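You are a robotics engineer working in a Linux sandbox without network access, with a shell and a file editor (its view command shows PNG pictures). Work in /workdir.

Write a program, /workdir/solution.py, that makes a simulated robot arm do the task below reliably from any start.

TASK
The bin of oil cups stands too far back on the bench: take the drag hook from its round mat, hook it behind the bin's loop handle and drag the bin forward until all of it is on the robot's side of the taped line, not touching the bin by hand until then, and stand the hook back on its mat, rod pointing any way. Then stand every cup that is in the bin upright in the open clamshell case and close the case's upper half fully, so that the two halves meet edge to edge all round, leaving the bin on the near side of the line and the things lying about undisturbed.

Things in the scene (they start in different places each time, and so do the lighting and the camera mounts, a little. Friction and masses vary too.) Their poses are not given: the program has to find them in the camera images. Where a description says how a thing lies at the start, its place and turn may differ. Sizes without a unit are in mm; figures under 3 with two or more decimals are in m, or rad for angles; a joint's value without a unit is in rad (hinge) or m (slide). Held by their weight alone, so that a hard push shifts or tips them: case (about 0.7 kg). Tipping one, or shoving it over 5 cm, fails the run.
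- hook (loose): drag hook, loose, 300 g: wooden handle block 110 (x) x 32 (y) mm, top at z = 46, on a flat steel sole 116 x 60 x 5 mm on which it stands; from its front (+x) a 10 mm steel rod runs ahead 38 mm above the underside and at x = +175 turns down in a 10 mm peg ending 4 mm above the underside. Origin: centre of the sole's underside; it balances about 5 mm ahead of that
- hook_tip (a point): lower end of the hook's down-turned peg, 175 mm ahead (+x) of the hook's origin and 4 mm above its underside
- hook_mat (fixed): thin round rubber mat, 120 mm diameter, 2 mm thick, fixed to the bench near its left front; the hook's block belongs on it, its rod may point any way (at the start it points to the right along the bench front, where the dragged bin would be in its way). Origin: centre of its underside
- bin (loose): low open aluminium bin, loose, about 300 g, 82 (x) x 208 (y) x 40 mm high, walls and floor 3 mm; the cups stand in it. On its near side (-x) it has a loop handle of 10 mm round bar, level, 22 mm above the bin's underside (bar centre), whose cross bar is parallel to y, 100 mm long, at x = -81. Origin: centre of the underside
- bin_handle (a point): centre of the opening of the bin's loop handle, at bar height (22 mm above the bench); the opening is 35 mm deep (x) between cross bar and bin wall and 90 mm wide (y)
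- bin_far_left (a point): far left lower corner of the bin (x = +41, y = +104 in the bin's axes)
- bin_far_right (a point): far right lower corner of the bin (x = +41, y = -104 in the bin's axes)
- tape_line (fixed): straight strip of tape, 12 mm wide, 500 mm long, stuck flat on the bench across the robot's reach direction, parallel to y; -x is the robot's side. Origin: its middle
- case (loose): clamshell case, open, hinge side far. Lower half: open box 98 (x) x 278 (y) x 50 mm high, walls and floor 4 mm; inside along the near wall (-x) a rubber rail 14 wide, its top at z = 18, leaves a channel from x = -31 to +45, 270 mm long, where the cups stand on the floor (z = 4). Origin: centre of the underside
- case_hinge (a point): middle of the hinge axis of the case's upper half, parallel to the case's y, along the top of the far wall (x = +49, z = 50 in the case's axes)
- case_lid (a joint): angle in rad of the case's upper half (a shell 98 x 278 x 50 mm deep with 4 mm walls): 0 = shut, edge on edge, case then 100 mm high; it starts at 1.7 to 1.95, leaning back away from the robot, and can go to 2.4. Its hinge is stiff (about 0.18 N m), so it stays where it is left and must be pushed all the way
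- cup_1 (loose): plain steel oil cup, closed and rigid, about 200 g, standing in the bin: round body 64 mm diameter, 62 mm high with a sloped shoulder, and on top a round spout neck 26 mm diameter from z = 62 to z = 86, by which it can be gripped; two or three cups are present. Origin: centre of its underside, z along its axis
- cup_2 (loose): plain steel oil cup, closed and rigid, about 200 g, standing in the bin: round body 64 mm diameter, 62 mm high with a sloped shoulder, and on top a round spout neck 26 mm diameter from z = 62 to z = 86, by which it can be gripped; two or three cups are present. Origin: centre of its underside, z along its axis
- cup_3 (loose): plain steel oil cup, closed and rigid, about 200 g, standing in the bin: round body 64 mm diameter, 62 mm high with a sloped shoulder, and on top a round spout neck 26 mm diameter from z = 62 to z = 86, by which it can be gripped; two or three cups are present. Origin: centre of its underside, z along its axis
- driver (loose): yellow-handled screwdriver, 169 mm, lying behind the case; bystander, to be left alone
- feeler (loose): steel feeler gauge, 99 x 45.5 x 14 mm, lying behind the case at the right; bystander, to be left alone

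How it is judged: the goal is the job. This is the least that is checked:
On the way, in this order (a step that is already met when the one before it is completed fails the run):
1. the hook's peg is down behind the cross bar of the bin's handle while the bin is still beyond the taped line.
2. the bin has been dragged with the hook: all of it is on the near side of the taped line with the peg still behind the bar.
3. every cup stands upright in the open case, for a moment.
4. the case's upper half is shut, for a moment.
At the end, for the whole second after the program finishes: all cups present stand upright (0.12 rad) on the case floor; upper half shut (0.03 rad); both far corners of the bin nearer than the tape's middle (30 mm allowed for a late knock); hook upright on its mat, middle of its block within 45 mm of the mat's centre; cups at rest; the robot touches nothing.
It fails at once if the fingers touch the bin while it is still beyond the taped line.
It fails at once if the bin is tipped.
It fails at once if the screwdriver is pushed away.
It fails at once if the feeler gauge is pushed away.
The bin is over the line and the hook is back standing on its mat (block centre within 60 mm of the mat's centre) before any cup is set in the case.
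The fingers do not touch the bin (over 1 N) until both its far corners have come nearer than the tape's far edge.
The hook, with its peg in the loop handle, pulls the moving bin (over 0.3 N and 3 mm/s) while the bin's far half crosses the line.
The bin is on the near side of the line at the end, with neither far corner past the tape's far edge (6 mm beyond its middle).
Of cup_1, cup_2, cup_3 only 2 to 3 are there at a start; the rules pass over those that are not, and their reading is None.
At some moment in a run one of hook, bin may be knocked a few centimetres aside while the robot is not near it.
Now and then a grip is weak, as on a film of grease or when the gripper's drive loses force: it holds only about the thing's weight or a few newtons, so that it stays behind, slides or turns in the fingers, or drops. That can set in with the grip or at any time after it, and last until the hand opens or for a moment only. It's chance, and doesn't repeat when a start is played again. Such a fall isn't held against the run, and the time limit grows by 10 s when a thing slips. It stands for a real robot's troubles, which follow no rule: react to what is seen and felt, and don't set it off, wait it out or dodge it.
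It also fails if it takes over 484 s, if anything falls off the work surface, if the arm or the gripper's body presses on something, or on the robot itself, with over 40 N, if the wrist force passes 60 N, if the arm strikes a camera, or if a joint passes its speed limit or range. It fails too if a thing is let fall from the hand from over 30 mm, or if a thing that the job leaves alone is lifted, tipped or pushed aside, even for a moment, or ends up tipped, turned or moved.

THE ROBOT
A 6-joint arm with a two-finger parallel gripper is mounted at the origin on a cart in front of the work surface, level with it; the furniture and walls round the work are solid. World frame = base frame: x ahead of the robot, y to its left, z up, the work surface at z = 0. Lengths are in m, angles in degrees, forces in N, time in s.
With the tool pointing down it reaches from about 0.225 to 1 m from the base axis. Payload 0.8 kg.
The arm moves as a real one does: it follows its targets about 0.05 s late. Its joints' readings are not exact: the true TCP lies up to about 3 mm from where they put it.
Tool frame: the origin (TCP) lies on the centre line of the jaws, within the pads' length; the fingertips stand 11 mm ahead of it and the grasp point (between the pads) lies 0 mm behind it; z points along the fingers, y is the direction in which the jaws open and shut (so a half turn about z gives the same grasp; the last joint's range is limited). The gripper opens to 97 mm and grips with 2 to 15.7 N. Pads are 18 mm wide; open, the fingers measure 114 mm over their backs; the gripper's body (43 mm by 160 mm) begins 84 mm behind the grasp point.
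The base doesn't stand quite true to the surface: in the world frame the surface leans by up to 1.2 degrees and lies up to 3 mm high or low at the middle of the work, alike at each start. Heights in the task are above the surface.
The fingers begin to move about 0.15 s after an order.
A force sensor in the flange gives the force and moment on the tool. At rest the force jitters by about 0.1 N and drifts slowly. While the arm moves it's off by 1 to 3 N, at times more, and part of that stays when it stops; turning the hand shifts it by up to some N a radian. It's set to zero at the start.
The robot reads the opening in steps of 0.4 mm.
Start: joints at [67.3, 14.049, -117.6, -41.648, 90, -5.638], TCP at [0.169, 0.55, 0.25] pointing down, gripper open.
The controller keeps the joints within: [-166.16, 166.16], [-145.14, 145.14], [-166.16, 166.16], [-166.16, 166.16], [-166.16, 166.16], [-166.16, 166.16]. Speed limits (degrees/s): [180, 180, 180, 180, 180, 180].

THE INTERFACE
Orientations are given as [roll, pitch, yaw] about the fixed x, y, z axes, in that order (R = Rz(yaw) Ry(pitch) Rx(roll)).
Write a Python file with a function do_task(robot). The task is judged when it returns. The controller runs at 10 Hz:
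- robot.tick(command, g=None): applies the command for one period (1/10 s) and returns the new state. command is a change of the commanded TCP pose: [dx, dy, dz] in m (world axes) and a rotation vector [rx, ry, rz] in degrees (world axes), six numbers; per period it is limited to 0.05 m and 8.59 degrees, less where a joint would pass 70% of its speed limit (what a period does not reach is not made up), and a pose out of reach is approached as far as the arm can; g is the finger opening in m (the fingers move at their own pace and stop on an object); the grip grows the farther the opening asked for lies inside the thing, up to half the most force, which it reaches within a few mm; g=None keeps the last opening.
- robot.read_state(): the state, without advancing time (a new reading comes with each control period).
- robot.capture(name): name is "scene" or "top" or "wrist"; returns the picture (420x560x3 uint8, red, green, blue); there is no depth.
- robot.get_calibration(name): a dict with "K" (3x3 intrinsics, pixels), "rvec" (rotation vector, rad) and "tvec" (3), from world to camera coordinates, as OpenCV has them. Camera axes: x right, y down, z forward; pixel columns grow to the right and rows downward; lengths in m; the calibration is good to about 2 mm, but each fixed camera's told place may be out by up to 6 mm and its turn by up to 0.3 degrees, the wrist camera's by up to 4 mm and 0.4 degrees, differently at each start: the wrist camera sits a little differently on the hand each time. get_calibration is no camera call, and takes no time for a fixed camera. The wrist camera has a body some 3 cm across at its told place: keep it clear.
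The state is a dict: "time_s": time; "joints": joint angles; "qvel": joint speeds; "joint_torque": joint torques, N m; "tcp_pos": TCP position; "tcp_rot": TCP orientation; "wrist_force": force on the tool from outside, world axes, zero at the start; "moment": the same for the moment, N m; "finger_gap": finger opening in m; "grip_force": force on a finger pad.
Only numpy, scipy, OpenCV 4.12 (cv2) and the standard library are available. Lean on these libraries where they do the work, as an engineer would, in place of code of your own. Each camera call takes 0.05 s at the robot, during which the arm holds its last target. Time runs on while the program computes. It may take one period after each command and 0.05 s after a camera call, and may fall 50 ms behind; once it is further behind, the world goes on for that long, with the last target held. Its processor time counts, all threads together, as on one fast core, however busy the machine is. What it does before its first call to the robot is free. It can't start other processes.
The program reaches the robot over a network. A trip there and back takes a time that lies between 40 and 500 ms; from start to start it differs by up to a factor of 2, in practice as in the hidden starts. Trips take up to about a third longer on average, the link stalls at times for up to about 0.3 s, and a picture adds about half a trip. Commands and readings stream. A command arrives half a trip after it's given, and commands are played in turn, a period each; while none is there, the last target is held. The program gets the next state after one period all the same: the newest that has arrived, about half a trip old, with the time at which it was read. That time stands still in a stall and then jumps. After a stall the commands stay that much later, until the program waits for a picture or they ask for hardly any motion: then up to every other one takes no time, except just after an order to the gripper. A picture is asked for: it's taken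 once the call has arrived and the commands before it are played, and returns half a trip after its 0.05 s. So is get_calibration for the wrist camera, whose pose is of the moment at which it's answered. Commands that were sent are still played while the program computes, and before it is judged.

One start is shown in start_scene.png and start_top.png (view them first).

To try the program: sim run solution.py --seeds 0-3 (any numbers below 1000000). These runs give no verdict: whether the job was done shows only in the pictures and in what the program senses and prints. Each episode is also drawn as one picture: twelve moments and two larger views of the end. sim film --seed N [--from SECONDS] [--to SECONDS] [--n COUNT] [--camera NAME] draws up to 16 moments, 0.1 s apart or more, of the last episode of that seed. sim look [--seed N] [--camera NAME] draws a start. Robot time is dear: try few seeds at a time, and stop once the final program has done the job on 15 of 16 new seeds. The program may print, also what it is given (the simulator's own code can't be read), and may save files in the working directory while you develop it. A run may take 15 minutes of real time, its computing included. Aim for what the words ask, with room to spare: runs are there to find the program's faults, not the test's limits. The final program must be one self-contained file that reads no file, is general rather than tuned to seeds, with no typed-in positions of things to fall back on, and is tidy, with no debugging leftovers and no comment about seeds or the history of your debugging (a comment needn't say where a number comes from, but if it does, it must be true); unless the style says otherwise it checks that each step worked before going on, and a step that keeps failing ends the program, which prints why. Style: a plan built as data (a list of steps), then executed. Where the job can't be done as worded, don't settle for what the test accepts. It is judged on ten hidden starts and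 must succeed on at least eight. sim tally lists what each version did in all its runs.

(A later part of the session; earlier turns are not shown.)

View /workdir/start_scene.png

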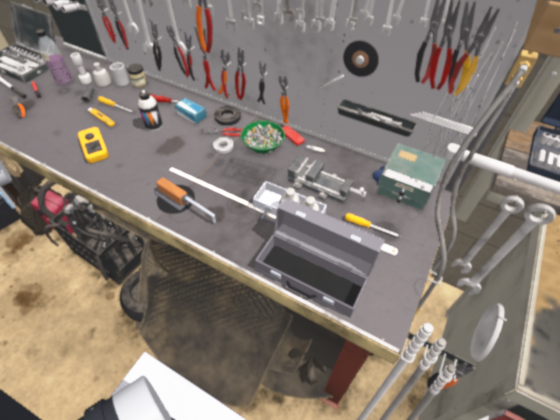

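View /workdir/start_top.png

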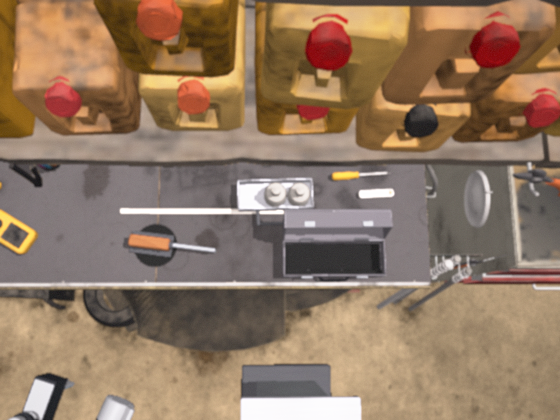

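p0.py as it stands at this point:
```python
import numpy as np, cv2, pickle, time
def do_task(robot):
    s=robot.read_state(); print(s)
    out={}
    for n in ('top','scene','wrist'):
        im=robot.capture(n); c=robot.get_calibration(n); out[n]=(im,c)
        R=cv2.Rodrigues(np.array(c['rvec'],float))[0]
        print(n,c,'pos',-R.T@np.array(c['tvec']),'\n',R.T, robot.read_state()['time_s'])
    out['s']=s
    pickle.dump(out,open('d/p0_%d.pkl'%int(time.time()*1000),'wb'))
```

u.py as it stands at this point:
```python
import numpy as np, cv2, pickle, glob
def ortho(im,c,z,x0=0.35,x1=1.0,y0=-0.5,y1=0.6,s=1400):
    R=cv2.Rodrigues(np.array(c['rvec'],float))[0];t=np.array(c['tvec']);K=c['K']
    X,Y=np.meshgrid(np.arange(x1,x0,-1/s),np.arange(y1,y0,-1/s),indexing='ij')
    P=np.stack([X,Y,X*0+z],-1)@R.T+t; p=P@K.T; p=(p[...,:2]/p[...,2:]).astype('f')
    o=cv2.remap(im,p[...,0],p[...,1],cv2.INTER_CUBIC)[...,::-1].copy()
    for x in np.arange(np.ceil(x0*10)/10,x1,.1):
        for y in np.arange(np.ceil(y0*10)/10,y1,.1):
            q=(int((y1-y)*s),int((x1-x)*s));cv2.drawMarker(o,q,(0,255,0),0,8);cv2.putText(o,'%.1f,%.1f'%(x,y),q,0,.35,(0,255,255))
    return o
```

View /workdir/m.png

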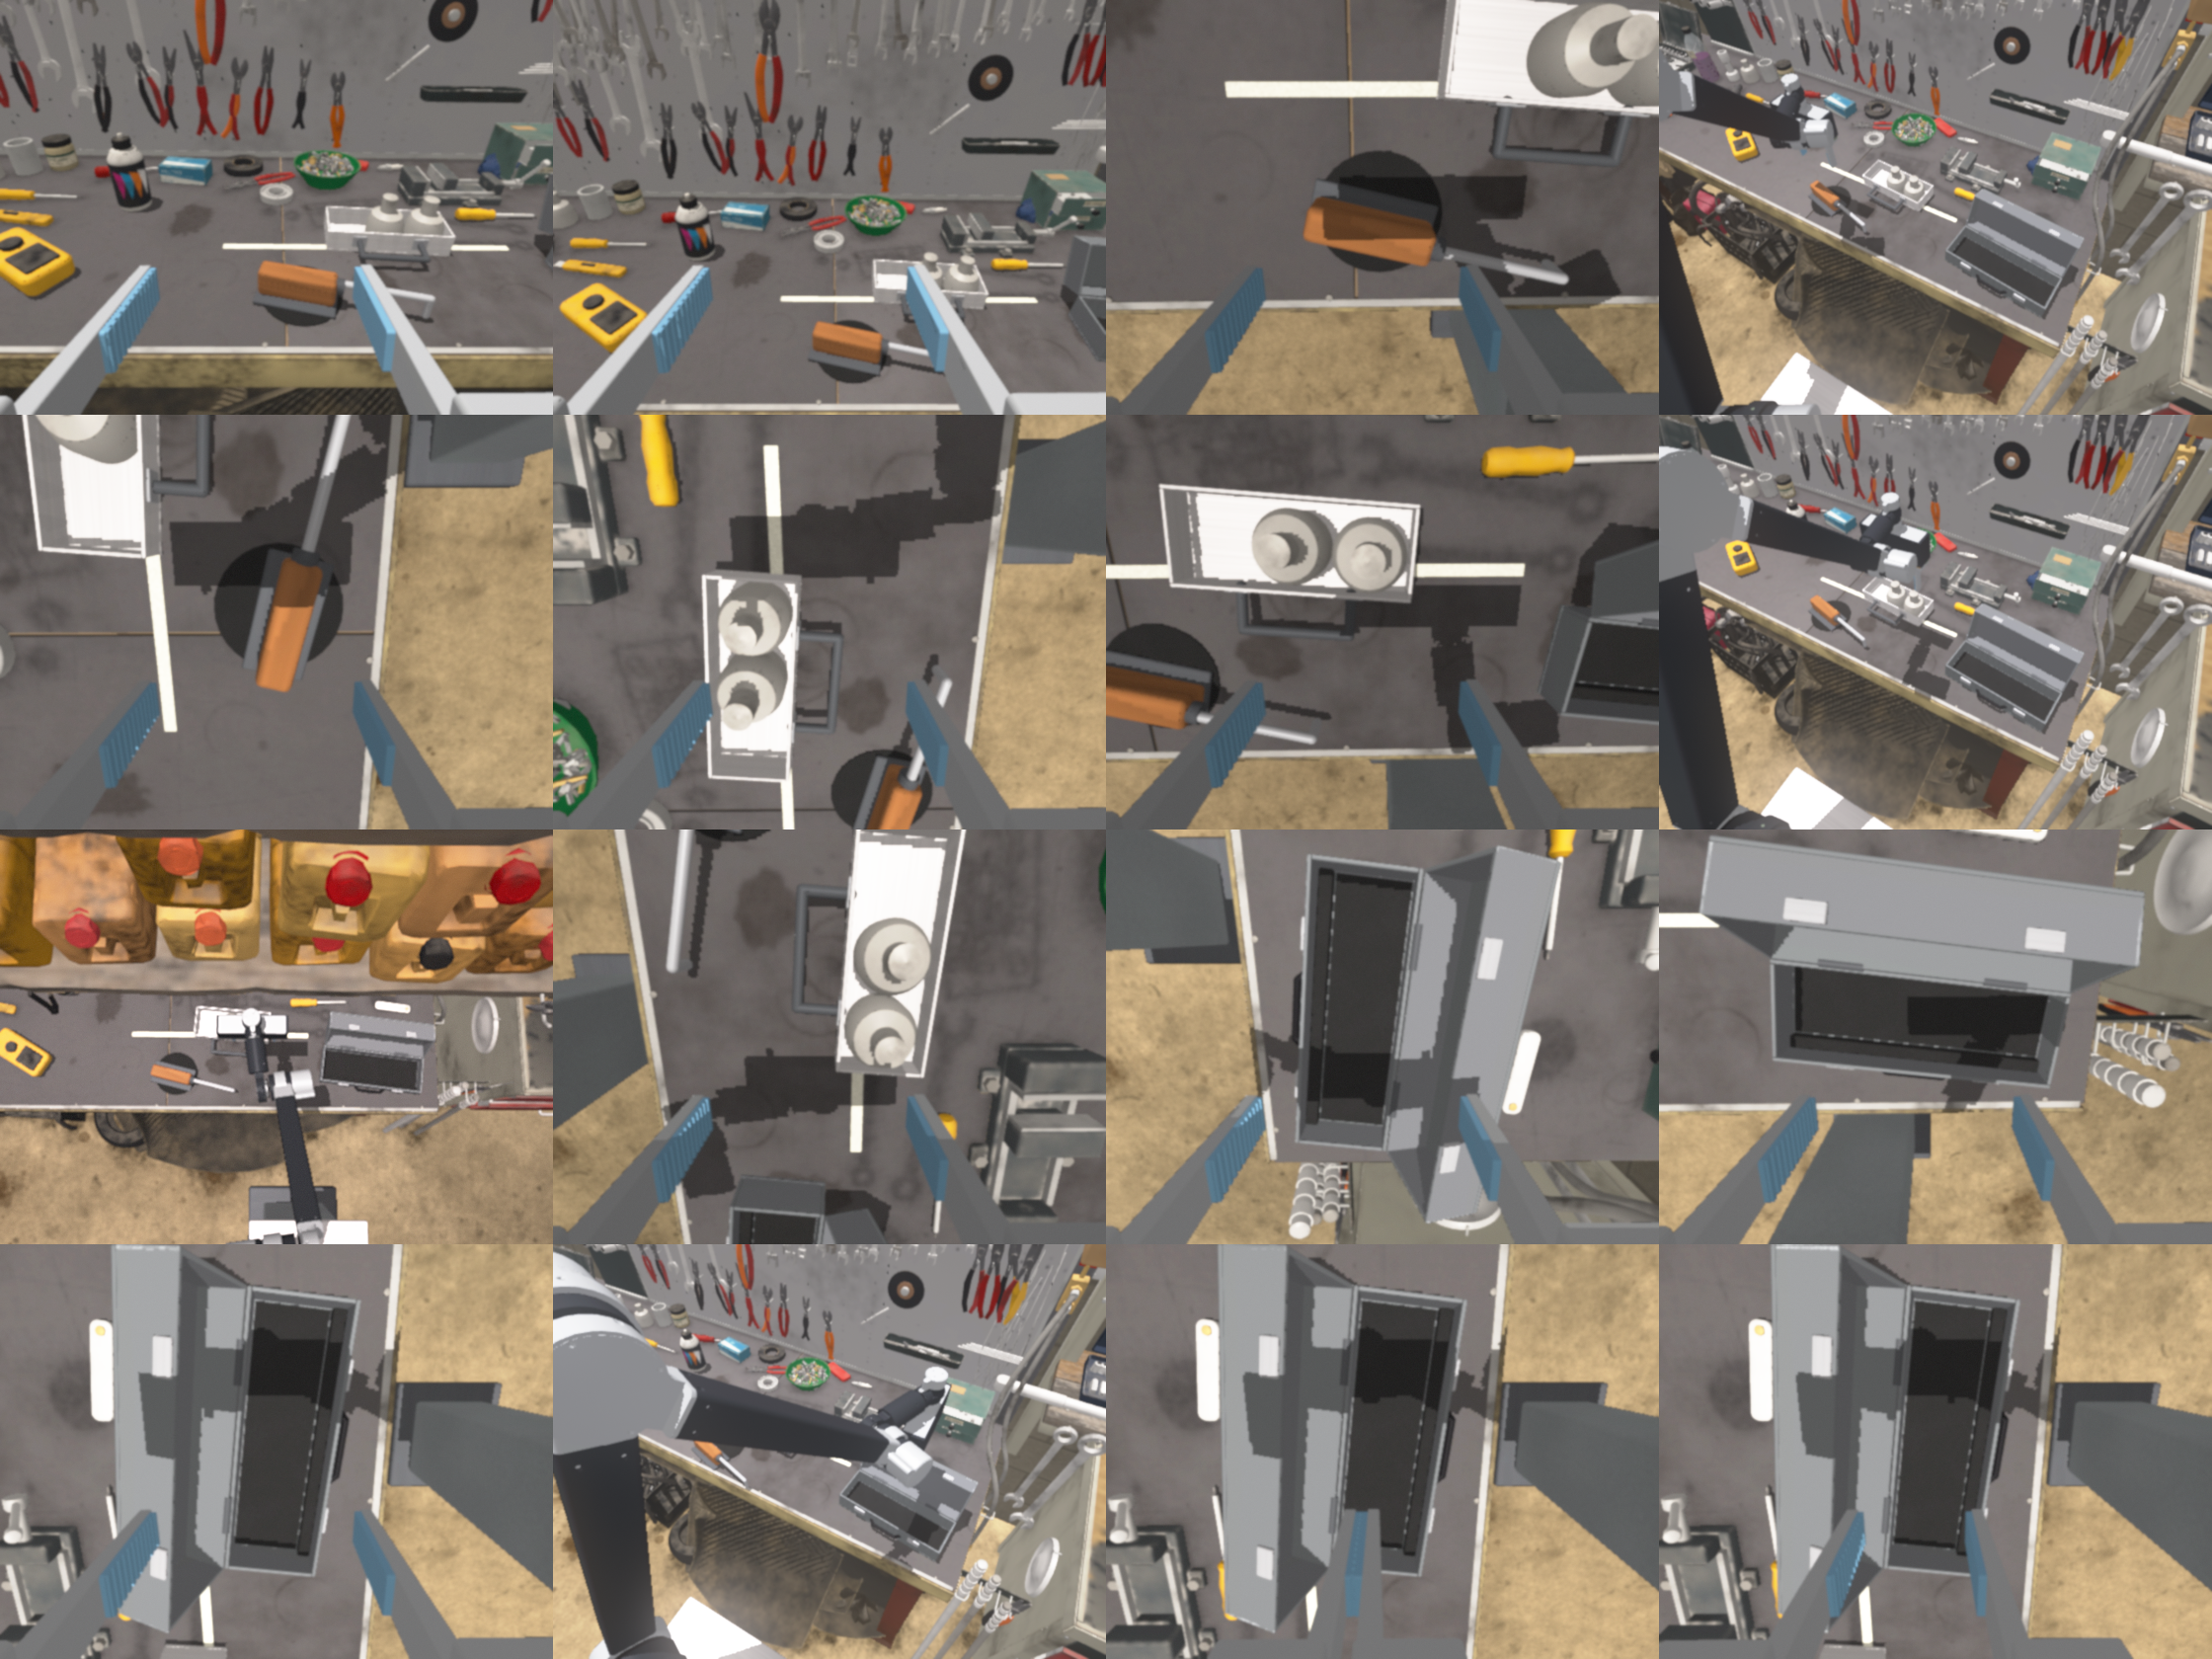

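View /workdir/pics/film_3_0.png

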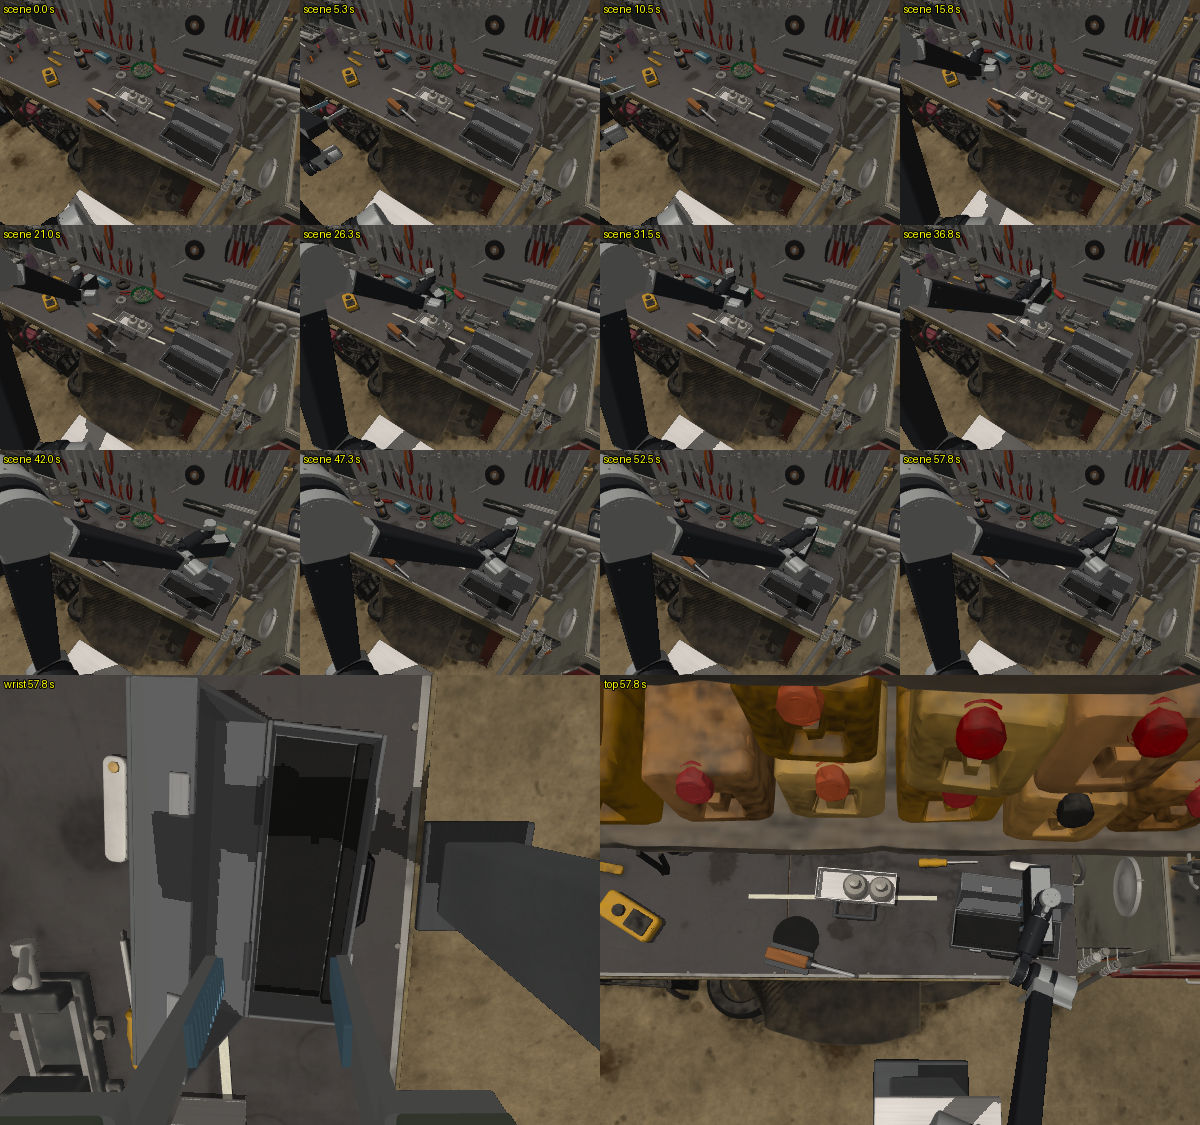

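```bash
cd /workdir; sed -i 's/; print(s)//; /print(n,c/d' p0.py; rm d/p0*; sim run p0.py --seeds 0-11 | grep -c ran; python3 -c "
from u import *
O=[pickle.load(open(f,'rb')) for f in sorted(glob.glob('d/p0*'))]
im=[ortho(*o['top'],0,.42,.8,-.4,.6,700) for o in O]
cv2.imwrite('m.png',np.vstack([np.hstack(im[3*i:3*i+3]) for i in range(4)]))
im=[cv2.resize(np.hstack([o['wrist'][0][255:395,80:190,::-1],o['wrist'][0][255:395,330:440,::-1]]),None,fx=4,fy=4,interpolation=cv2.INTER_CUBIC) for o in O[:6]]
cv2.imwrite('m2.png',np.vstack([np.hstack(im[2*i:2*i+2]) for i in range(3)]))
"
```

View /workdir/m.png

View /workdir/m2.png

```text
12
```

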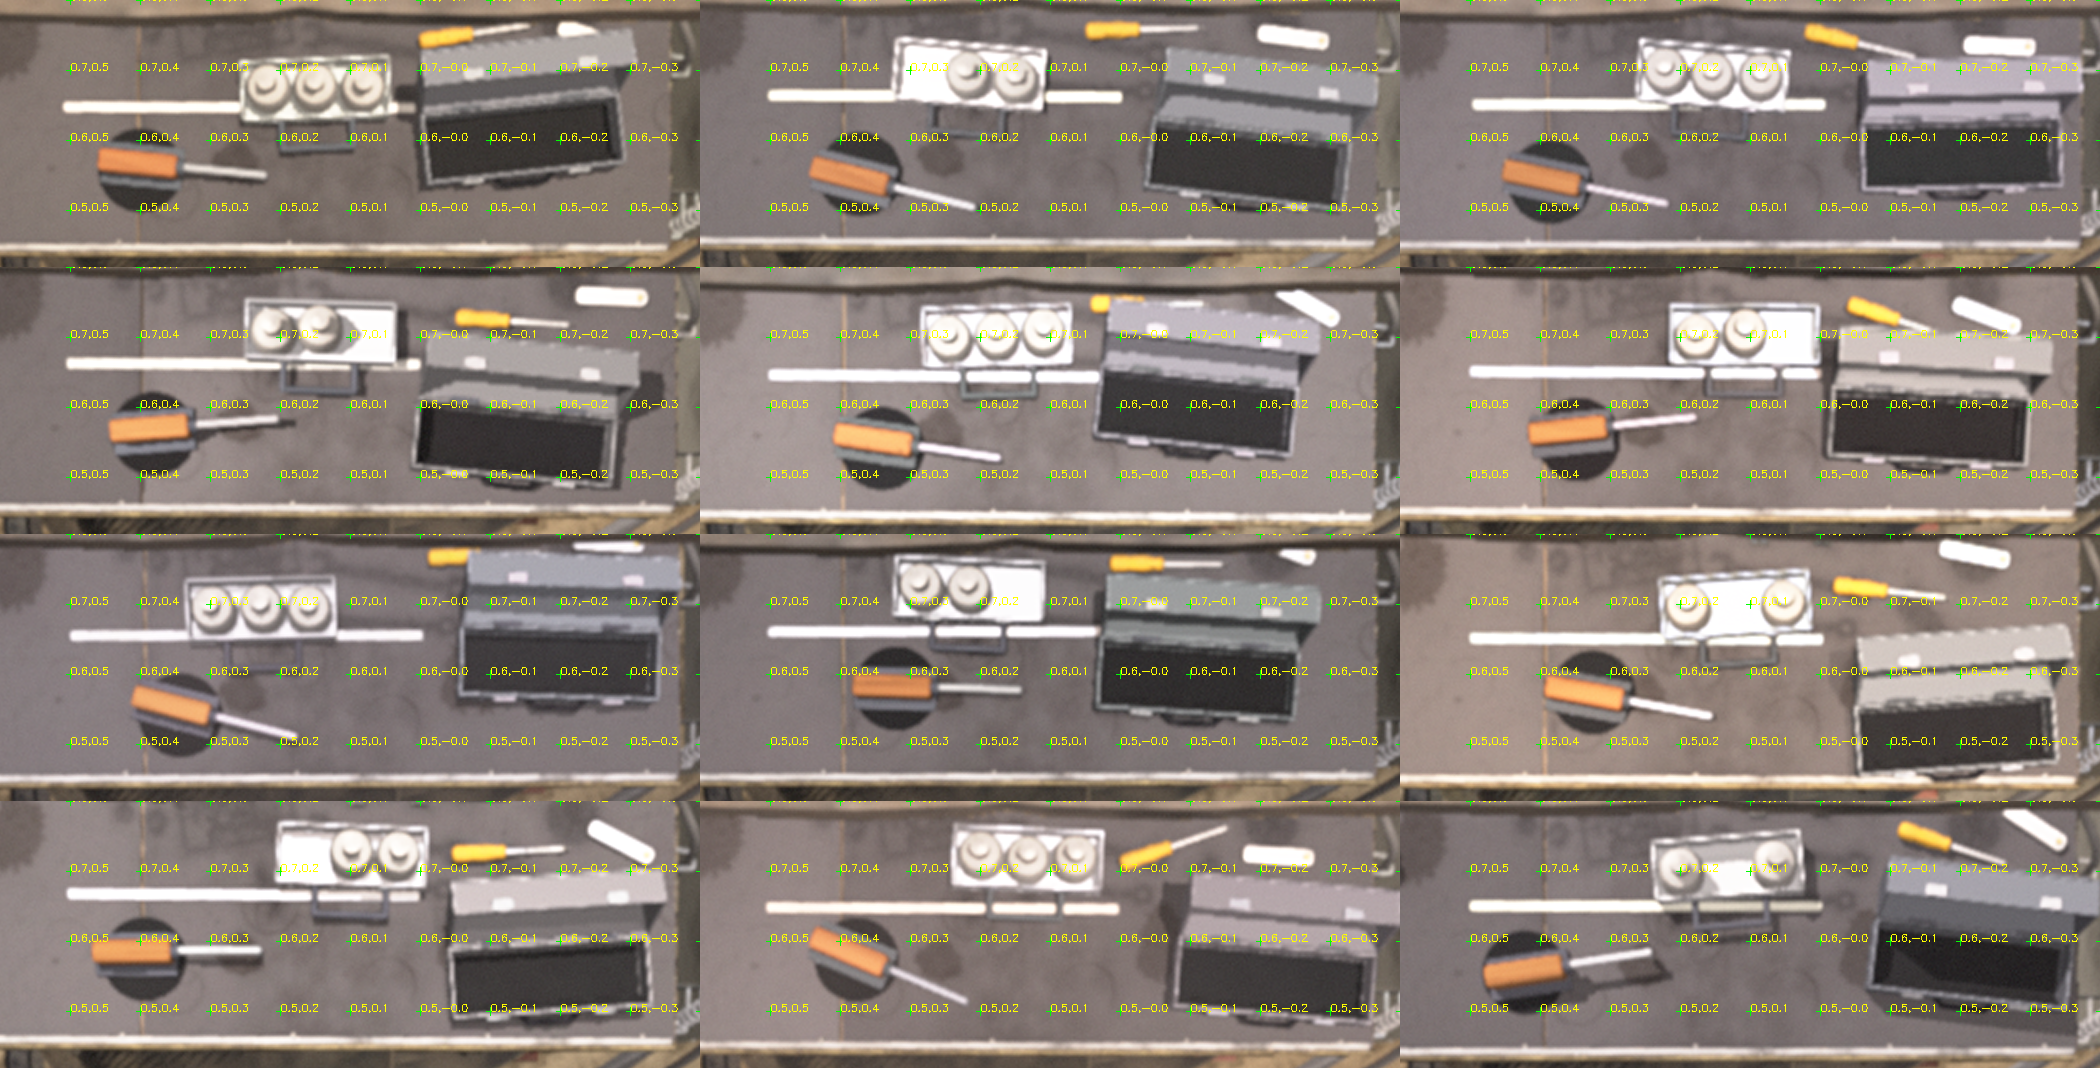

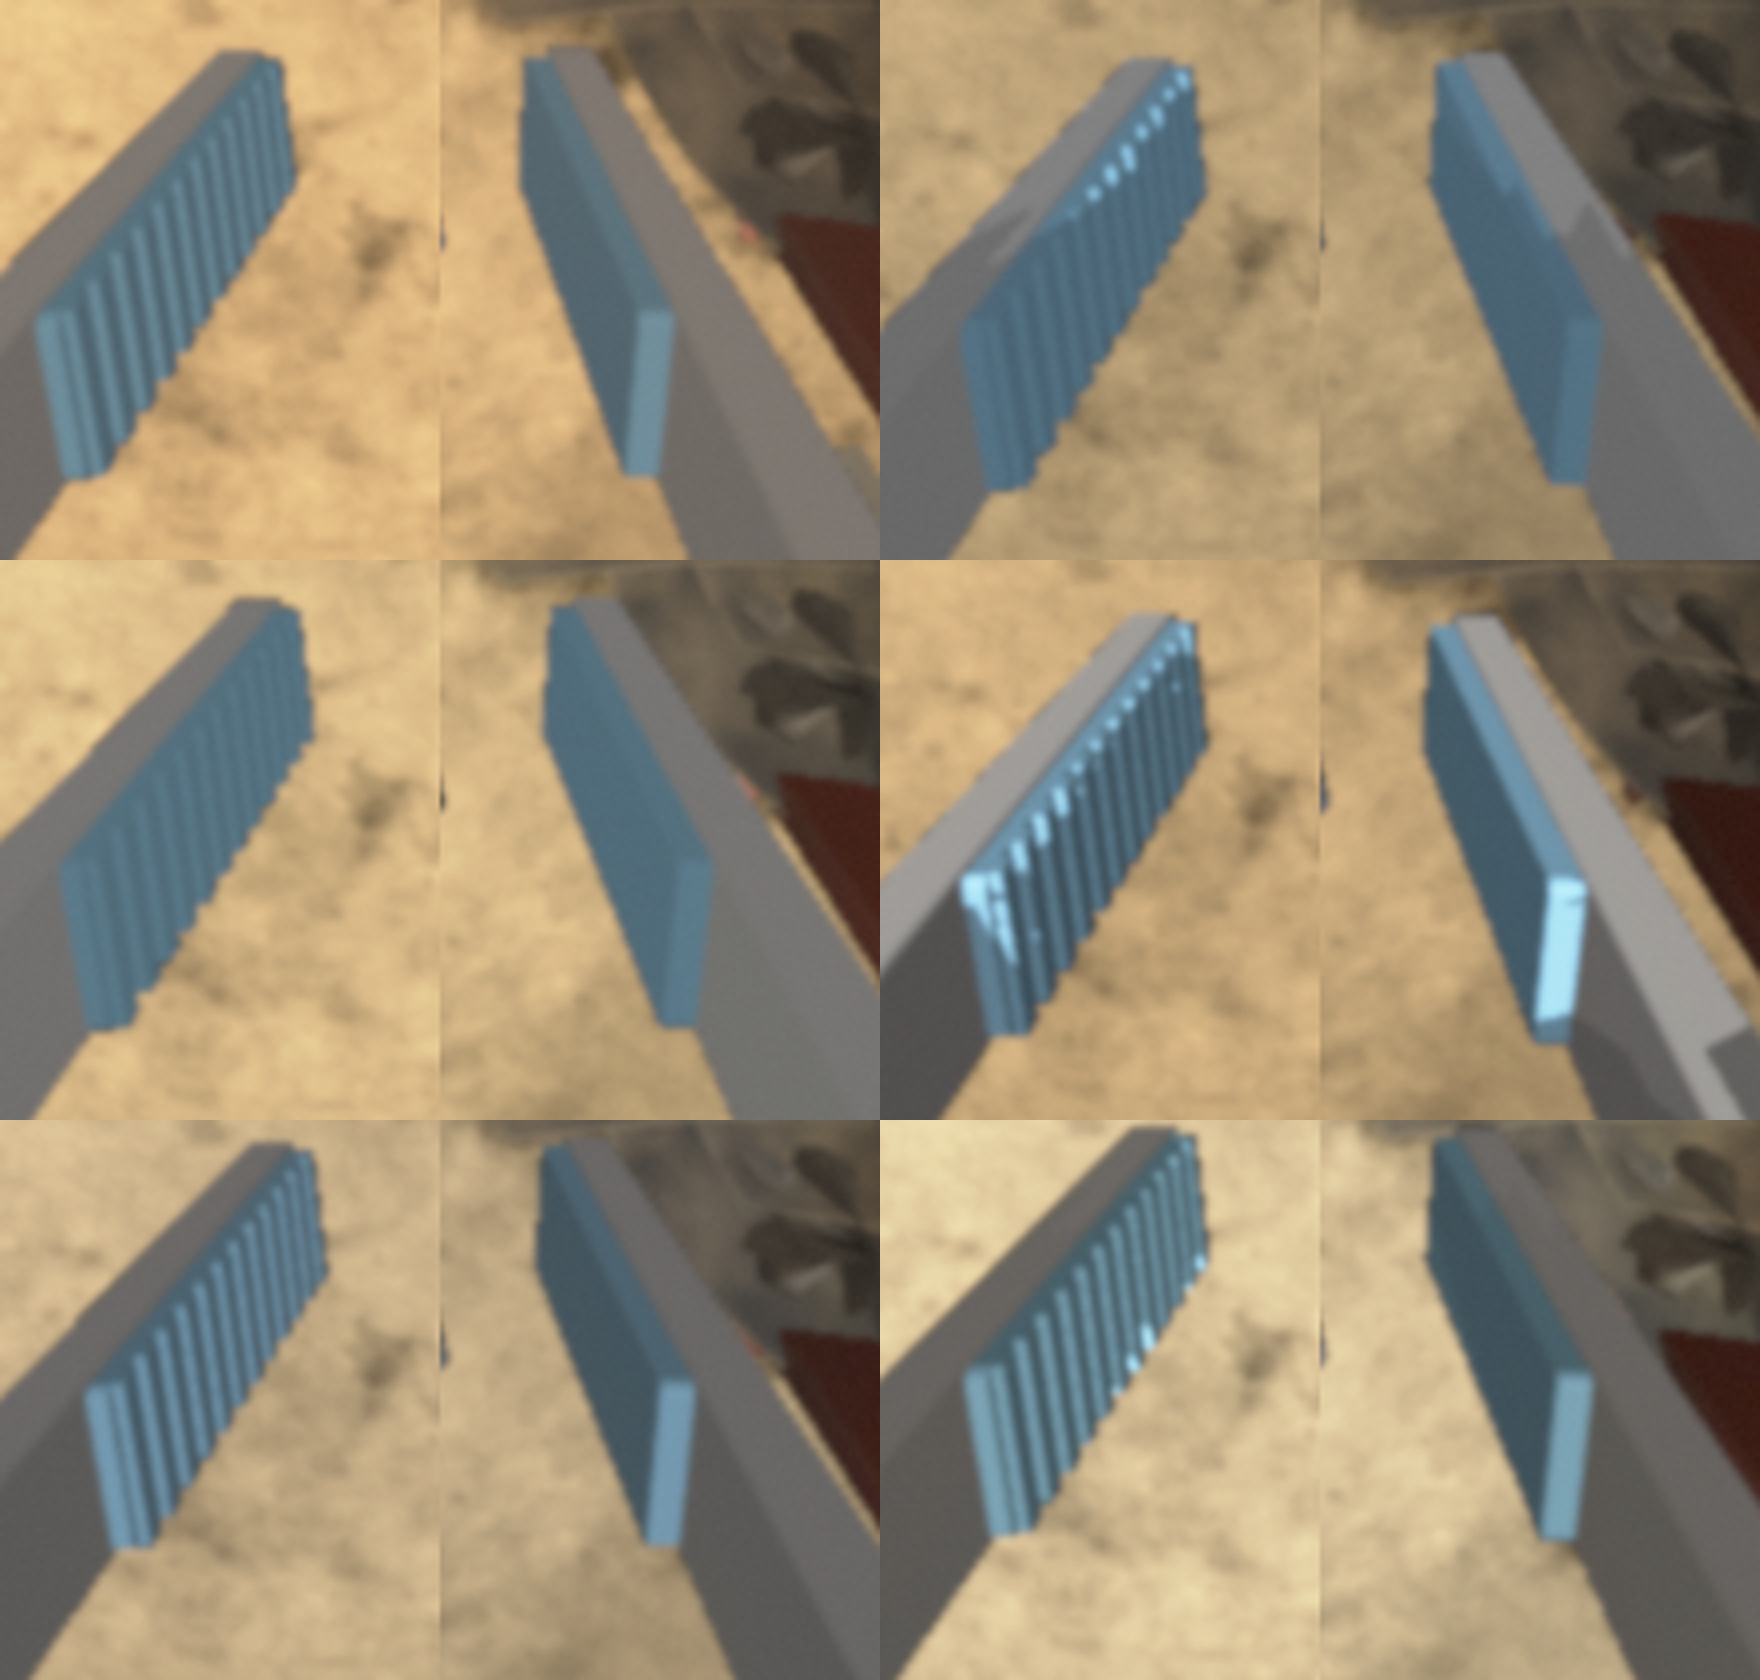

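```bash
cd /workdir; cat > v.py <<'E'
import itertools
from dataclasses import dataclass, field

import cv2
import numpy as np
from scipy.optimize import minimize
from scipy.spatial.transform import Rotation

# ---------------------------------------------------------------- geometry

def frame(position=(0, 0, 0), rpy=(0, 0, 0)):
    """Homogeneous transform from a position and roll, pitch, yaw in degrees."""
    T = np.eye(4)
    T[:3, :3] = Rotation.from_euler("xyz", rpy, degrees=True).as_matrix()
    T[:3, 3] = position
    return T


def upright(pose):
    """Transform of a thing standing at pose = (x, y, z, yaw)."""
    return frame(pose[:3], (0, 0, pose[3]))


def apply(T, points):
    return np.asarray(points, float) @ T[:3, :3].T + T[:3, 3]


def wrap(angle):
    return (angle + 180.0) % 360.0 - 180.0


def edge(a, b, outward, step=0.005):
    """Edge samples as rows of (point, direction to the darker side)."""
    a, b = np.array(a, float), np.array(b, float)
    n = max(2, int(np.linalg.norm(b - a) / step))
    t = (np.arange(n)[:, None] + 0.5) / n
    return np.hstack([a + t * (b - a), np.tile(outward, (n, 1))])


def rectangle(hx, hy, z, sign=1):
    sides = [edge((s * hx, -hy, z), (s * hx, hy, z), (s * sign, 0, 0)) for s in (-1, 1)]
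    ends = [edge((-hx, s * hy, z), (hx, s * hy, z), (0, s * sign, 0), 0.003) for s in (-1, 1)]
    return np.vstack(sides + ends)


def circle(radius, z, n, sign=1):
    a = np.linspace(0, 2 * np.pi, n, endpoint=False)
    radial = np.c_[np.cos(a), np.sin(a), 0 * a]
    return np.hstack([radius * radial + (0, 0, z), sign * radial])


def box_outline(low, high, eye, step=0.005):
    """The edges of a box that bound its picture as seen from eye."""
    ends, rows = np.array([low, high], float), []
    for (i, j), si, sj in itertools.product(((0, 1), (0, 2), (1, 2)), (0, 1), (0, 1)):
        faces = [(2 * s - 1) * (eye[k] - ends[s, k]) > 0 for k, s in ((i, si), (j, sj))]
        if faces[0] != faces[1]:
            a, b, outward = ends[0].copy(), ends[1].copy(), np.zeros(3)
            for k, s in ((i, si), (j, sj)):
                a[k] = b[k] = ends[s, k]
                outward[k] = 2 * s - 1
            rows.append(edge(a, b, outward, step))
    return np.vstack(rows)


def cylinder_outline(a, b, radius, eye, step=0.005):
    """The two straight sides of a cylinder as seen from eye."""
    a, b = np.array(a, float), np.array(b, float)
    axis = (b - a) / np.linalg.norm(b - a)
    toward = eye - a - axis * ((eye - a) @ axis)
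    cos = min(1.0, radius / np.linalg.norm(toward))
    toward /= np.linalg.norm(toward)
    normals = [cos * toward + s * np.sqrt(1 - cos ** 2) * np.cross(axis, toward) for s in (-1, 1)]
    return np.vstack([edge(a + radius * n, b + radius * n, n, step) for n in normals])


class View:
    """A picture with its camera; answers how well model edges lie on picture edges."""

    CHANNELS = {"grey": (1 / 3, 1 / 3, 1 / 3), "warm": (1, 0, -1), "cool": (-1, 0, 1)}

    def __init__(self, image, K, camera):
        self.image, self.K, self.camera = image, K, camera
        self.clear = np.ones(image.shape[:2], np.float32)
        self._gradients = {}

    def project(self, points):
        local = (points - self.camera[:3, 3]) @ (self.camera[:3, :3] @ self.K.T)
        return local[..., :2] / np.maximum(local[..., 2:], 1e-3)

    def eye(self, T):
        """The camera's place in the frame T."""
        return (self.camera[:3, 3] - T[:3, 3]) @ T[:3, :3]

    def gradient(self, channel, blur):
        if (channel, blur) not in self._gradients:
            plane = self.image.astype(np.float32) @ np.float32(self.CHANNELS[channel])
            plane = cv2.GaussianBlur(plane, (0, 0), blur)
            rows, columns = np.gradient(plane * (2.5 * np.hypot(blur, 1.0)))
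            self._gradients[channel, blur] = np.dstack([columns, rows]) * self.clear[..., None]
        return self._gradients[channel, blur]

    def steps(self, points, outward, channel, blur):
        """Drop in level across each edge sample; arrays are (poses, samples, 3)."""
        uv = self.project(points)
        across = self.project(points + 1e-3 * outward) - uv
        across /= np.linalg.norm(across, axis=-1, keepdims=True) + 1e-9
        slope = cv2.remap(self.gradient(channel, blur), uv.astype(np.float32), None, cv2.INTER_LINEAR)
        return -np.sum(slope * across, axis=-1)
E
cat > t1.py <<'E'
from v import *
import pickle,glob
def cam(c):
    T=np.eye(4);T[:3,:3]=cv2.Rodrigues(np.array(c['rvec'],float))[0];T[:3,3]=c['tvec'];return np.linalg.inv(T)
O=[pickle.load(open(f,'rb')) for f in sorted(glob.glob('d/p0*'))]
V=[]
for o in O:
    tool=frame(o['s']['tcp_pos'],o['s']['tcp_rot']); m=np.linalg.inv(tool)@cam(o['wrist'][1])
    V.append(View(o['wrist'][0],o['wrist'][1]['K'],m))
print(m.round(4), Rotation.from_matrix(m[:3,:3]).as_euler('xyz',degrees=True))
gap=.096432
def pads(g,eye):
    tip,back,th,hw,il,ir=g
    return np.vstack([box_outline((-hw,gap/2+ir,back),(hw,gap/2+th,tip),eye,.002),box_outline((-hw,-gap/2-th,back),(hw,-gap/2-il,tip),eye,.002)])
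def sc(v,g,d,blur):
    e=pads(g,v.camera[:3,3]);return np.arcsinh(v.steps(e[None,:,:3]-d,e[None,:,3:],'cool',blur)/10).mean()
def nm(f,x,s):
    x=np.array(x,float);return minimize(lambda x:-f(x),x,method='Nelder-Mead',options=dict(initial_simplex=np.vstack([x,x+np.diag(np.ones(len(x))*s)]),xatol=2e-5,fatol=1e-4)).x
g=np.array([.011,-.03,.003,.009,0,0]);D=np.zeros((len(V),3))
for blur in (4,2,1,1,1):
    g=nm(lambda g:np.mean([sc(v,g,d,blur) for v,d in zip(V,D)]),g,.001)
    D=np.array([nm(lambda d:sc(v,g,d,blur),d,.001) for v,d in zip(V,D)])
    print(g.round(4),D.mean(0).round(4),D.std(0).round(4),np.mean([sc(v,g,d,blur) for v,d in zip(V,D)]))
print((D*1e3).round(1))
ims=[]
for v,d in list(zip(V,D))[:4]:
    im=cv2.resize(v.image[...,::-1],None,fx=4,fy=4,interpolation=cv2.INTER_CUBIC)
    for p in v.project(pads(g,v.camera[:3,3])[:,:3]-d): cv2.circle(im,tuple((p*4+1.5).round().astype(int)),1,(0,0,255),-1)
    ims.append(np.hstack([im[1020:1580,320:760],im[1020:1580,1320:1760]]))
cv2.imwrite('m.png',np.vstack([np.hstack(ims[:2]),np.hstack(ims[2:])]))
E
python3 t1.py
```

View /workdir/m.png

```text
[[-1.000e-04 -9.565e-01 -2.918e-01  7.900e-02]
 [ 1.000e+00  0.000e+00 -6.000e-04  1.280e-02]
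 [ 6.000e-04 -2.918e-01  9.565e-01 -1.420e-01]
 [ 0.000e+00  0.000e+00  0.000e+00  1.000e+00]] [-1.69686683e+01 -3.56831065e-02  9.00083455e+01]
[ 0.0087 -0.0343  0.0067  0.0079 -0.0013  0.0007] [ 0.002   0.0008 -0.0001] [0.0016 0.0014 0.0017] 2.501002418912077
[ 0.0098 -0.0377  0.0048  0.01   -0.0003  0.0022] [ 0.0019  0.001  -0.    ] [0.0016 0.0015 0.0017] 2.329311975033054
[ 0.0097 -0.0394  0.005   0.0098 -0.0006  0.0023] [0.0017 0.0013 0.0003] [0.0017 0.0014 0.0017] 2.1047574600324466
[ 0.0097 -0.0396  0.0052  0.0094 -0.0014  0.0024] [0.0016 0.0016 0.0005] [0.0016 0.0014 0.0017] 2.2506668347115073
[ 0.0095 -0.0397  0.0054  0.0091 -0.0019  0.0026] [0.0015 0.0018 0.0007] [0.0016 0.0014 0.0017] 2.326777581292444
[[ 2.3  4.4  1.4]
 [ 2.9  0.5  1.9]
 [ 0.5  1.6  2.3]
 [ 3.5  1.3  0.4]
 [ 0.1  1.6 -2.4]
 [-2.1  0.9 -0.9]
 [ 0.8  0.5  3.7]
 [ 1.   2.8  1.5]
 [ 1.6  3.2  1.4]
 [ 0.7  0.1  1.6]
 [ 3.1  4.2 -1.2]
 [ 3.9  0.6 -0.8]]
```

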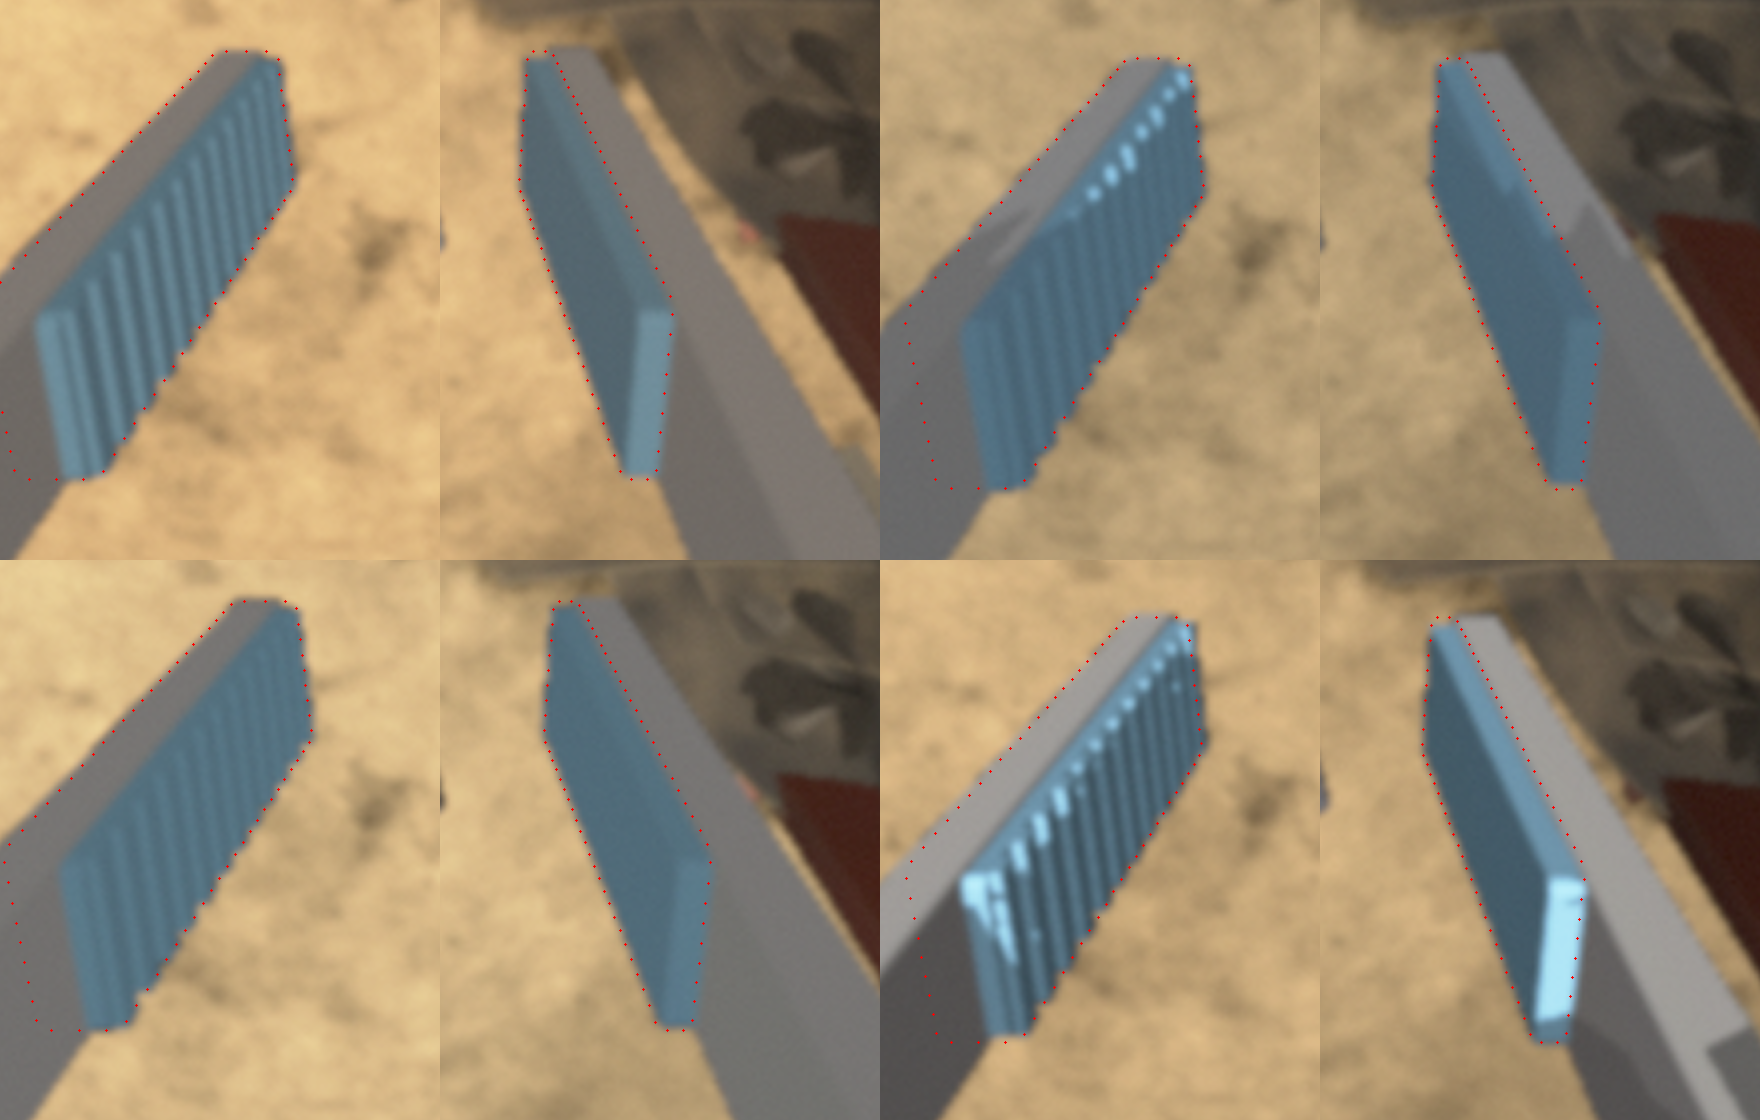

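```bash
cd /workdir; python3 - <<'E'
exec(open('t1.py').read().split("g=np.array([.011")[0])
g=np.array([.0095,-.04,.003,.009,0,0]);D=np.array([[2.3,4.4,1.4],[2.9,.5,1.9],[.5,1.6,2.3],[3.5,1.3,.4],[.1,1.6,-2.4],[-2.1,.9,-.9],[.8,.5,3.7],[1,2.8,1.5],[1.6,3.2,1.4],[.7,.1,1.6],[3.1,4.2,-1.2],[3.9,.6,-.8]])/1e3-[0,.002,0]
for blur in (1,1,1,1):
    g=nm(lambda g:np.mean([sc(v,g,d,blur) for v,d in zip(V,D)]),g,.0003)
    D=np.array([nm(lambda d:sc(v,g,d,blur),d,.0005) for v,d in zip(V,D)])
    print(g.round(4),D.mean(0).round(4),D.std(0).round(4),np.mean([sc(v,g,d,blur) for v,d in zip(V,D)]))
print((D*1e3).round(1))
sh,log=pickle.load(open(sorted(glob.glob('d/p1*'))[0],'rb'))
z=lambda i,x,y:cv2.resize(sh[i][1][y:y+200,x:x+200,::-1],None,fx=3.5,fy=3.5,interpolation=cv2.INTER_CUBIC)
cv2.imwrite('m.png',np.vstack([np.hstack([z(4,360,0),z(7,100,150),z(8,130,40)]),np.hstack([z(6,190,100),z(14,200,20),z(2,300,140)])]))
E
```

View /workdir/m.png

```text
[[-1.000e-04 -9.565e-01 -2.918e-01  7.900e-02]
 [ 1.000e+00  0.000e+00 -6.000e-04  1.280e-02]
 [ 6.000e-04 -2.918e-01  9.565e-01 -1.420e-01]
 [ 0.000e+00  0.000e+00  0.000e+00  1.000e+00]] [-1.69686683e+01 -3.56831065e-02  9.00083455e+01]
[ 0.0096 -0.0402  0.0031  0.0082 -0.0006  0.0004] [ 0.0016 -0.0004  0.0008] [0.0017 0.0014 0.0016] 2.510941264249558
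[ 0.0095 -0.0402  0.0031  0.0083 -0.0003  0.0002] [ 0.0017 -0.0005  0.0009] [0.0017 0.0014 0.0017] 2.5423544932294324
[ 0.0095 -0.0401  0.0031  0.0083 -0.0002  0.0002] [ 0.0017 -0.0006  0.0009] [0.0017 0.0014 0.0017] 2.548951069439123
[ 0.0095 -0.0401  0.0031  0.0083 -0.0001  0.0001] [ 0.0017 -0.0006  0.0009] [0.0017 0.0014 0.0017] 2.5504704304124624
[[ 2.5  2.   1.5]
 [ 3.1 -1.9  2. ]
 [ 0.7 -0.8  2.5]
 [ 3.7 -1.1  0.3]
 [ 0.3 -0.8 -2.2]
 [-1.9 -1.5 -0.9]
 [ 1.  -1.9  3.8]
 [ 1.1  0.4  1.7]
 [ 1.7  0.8  1.6]
 [ 0.9 -2.2  1.8]
 [ 3.4  1.8 -1.1]
 [ 4.1 -1.8 -0.4]]
```

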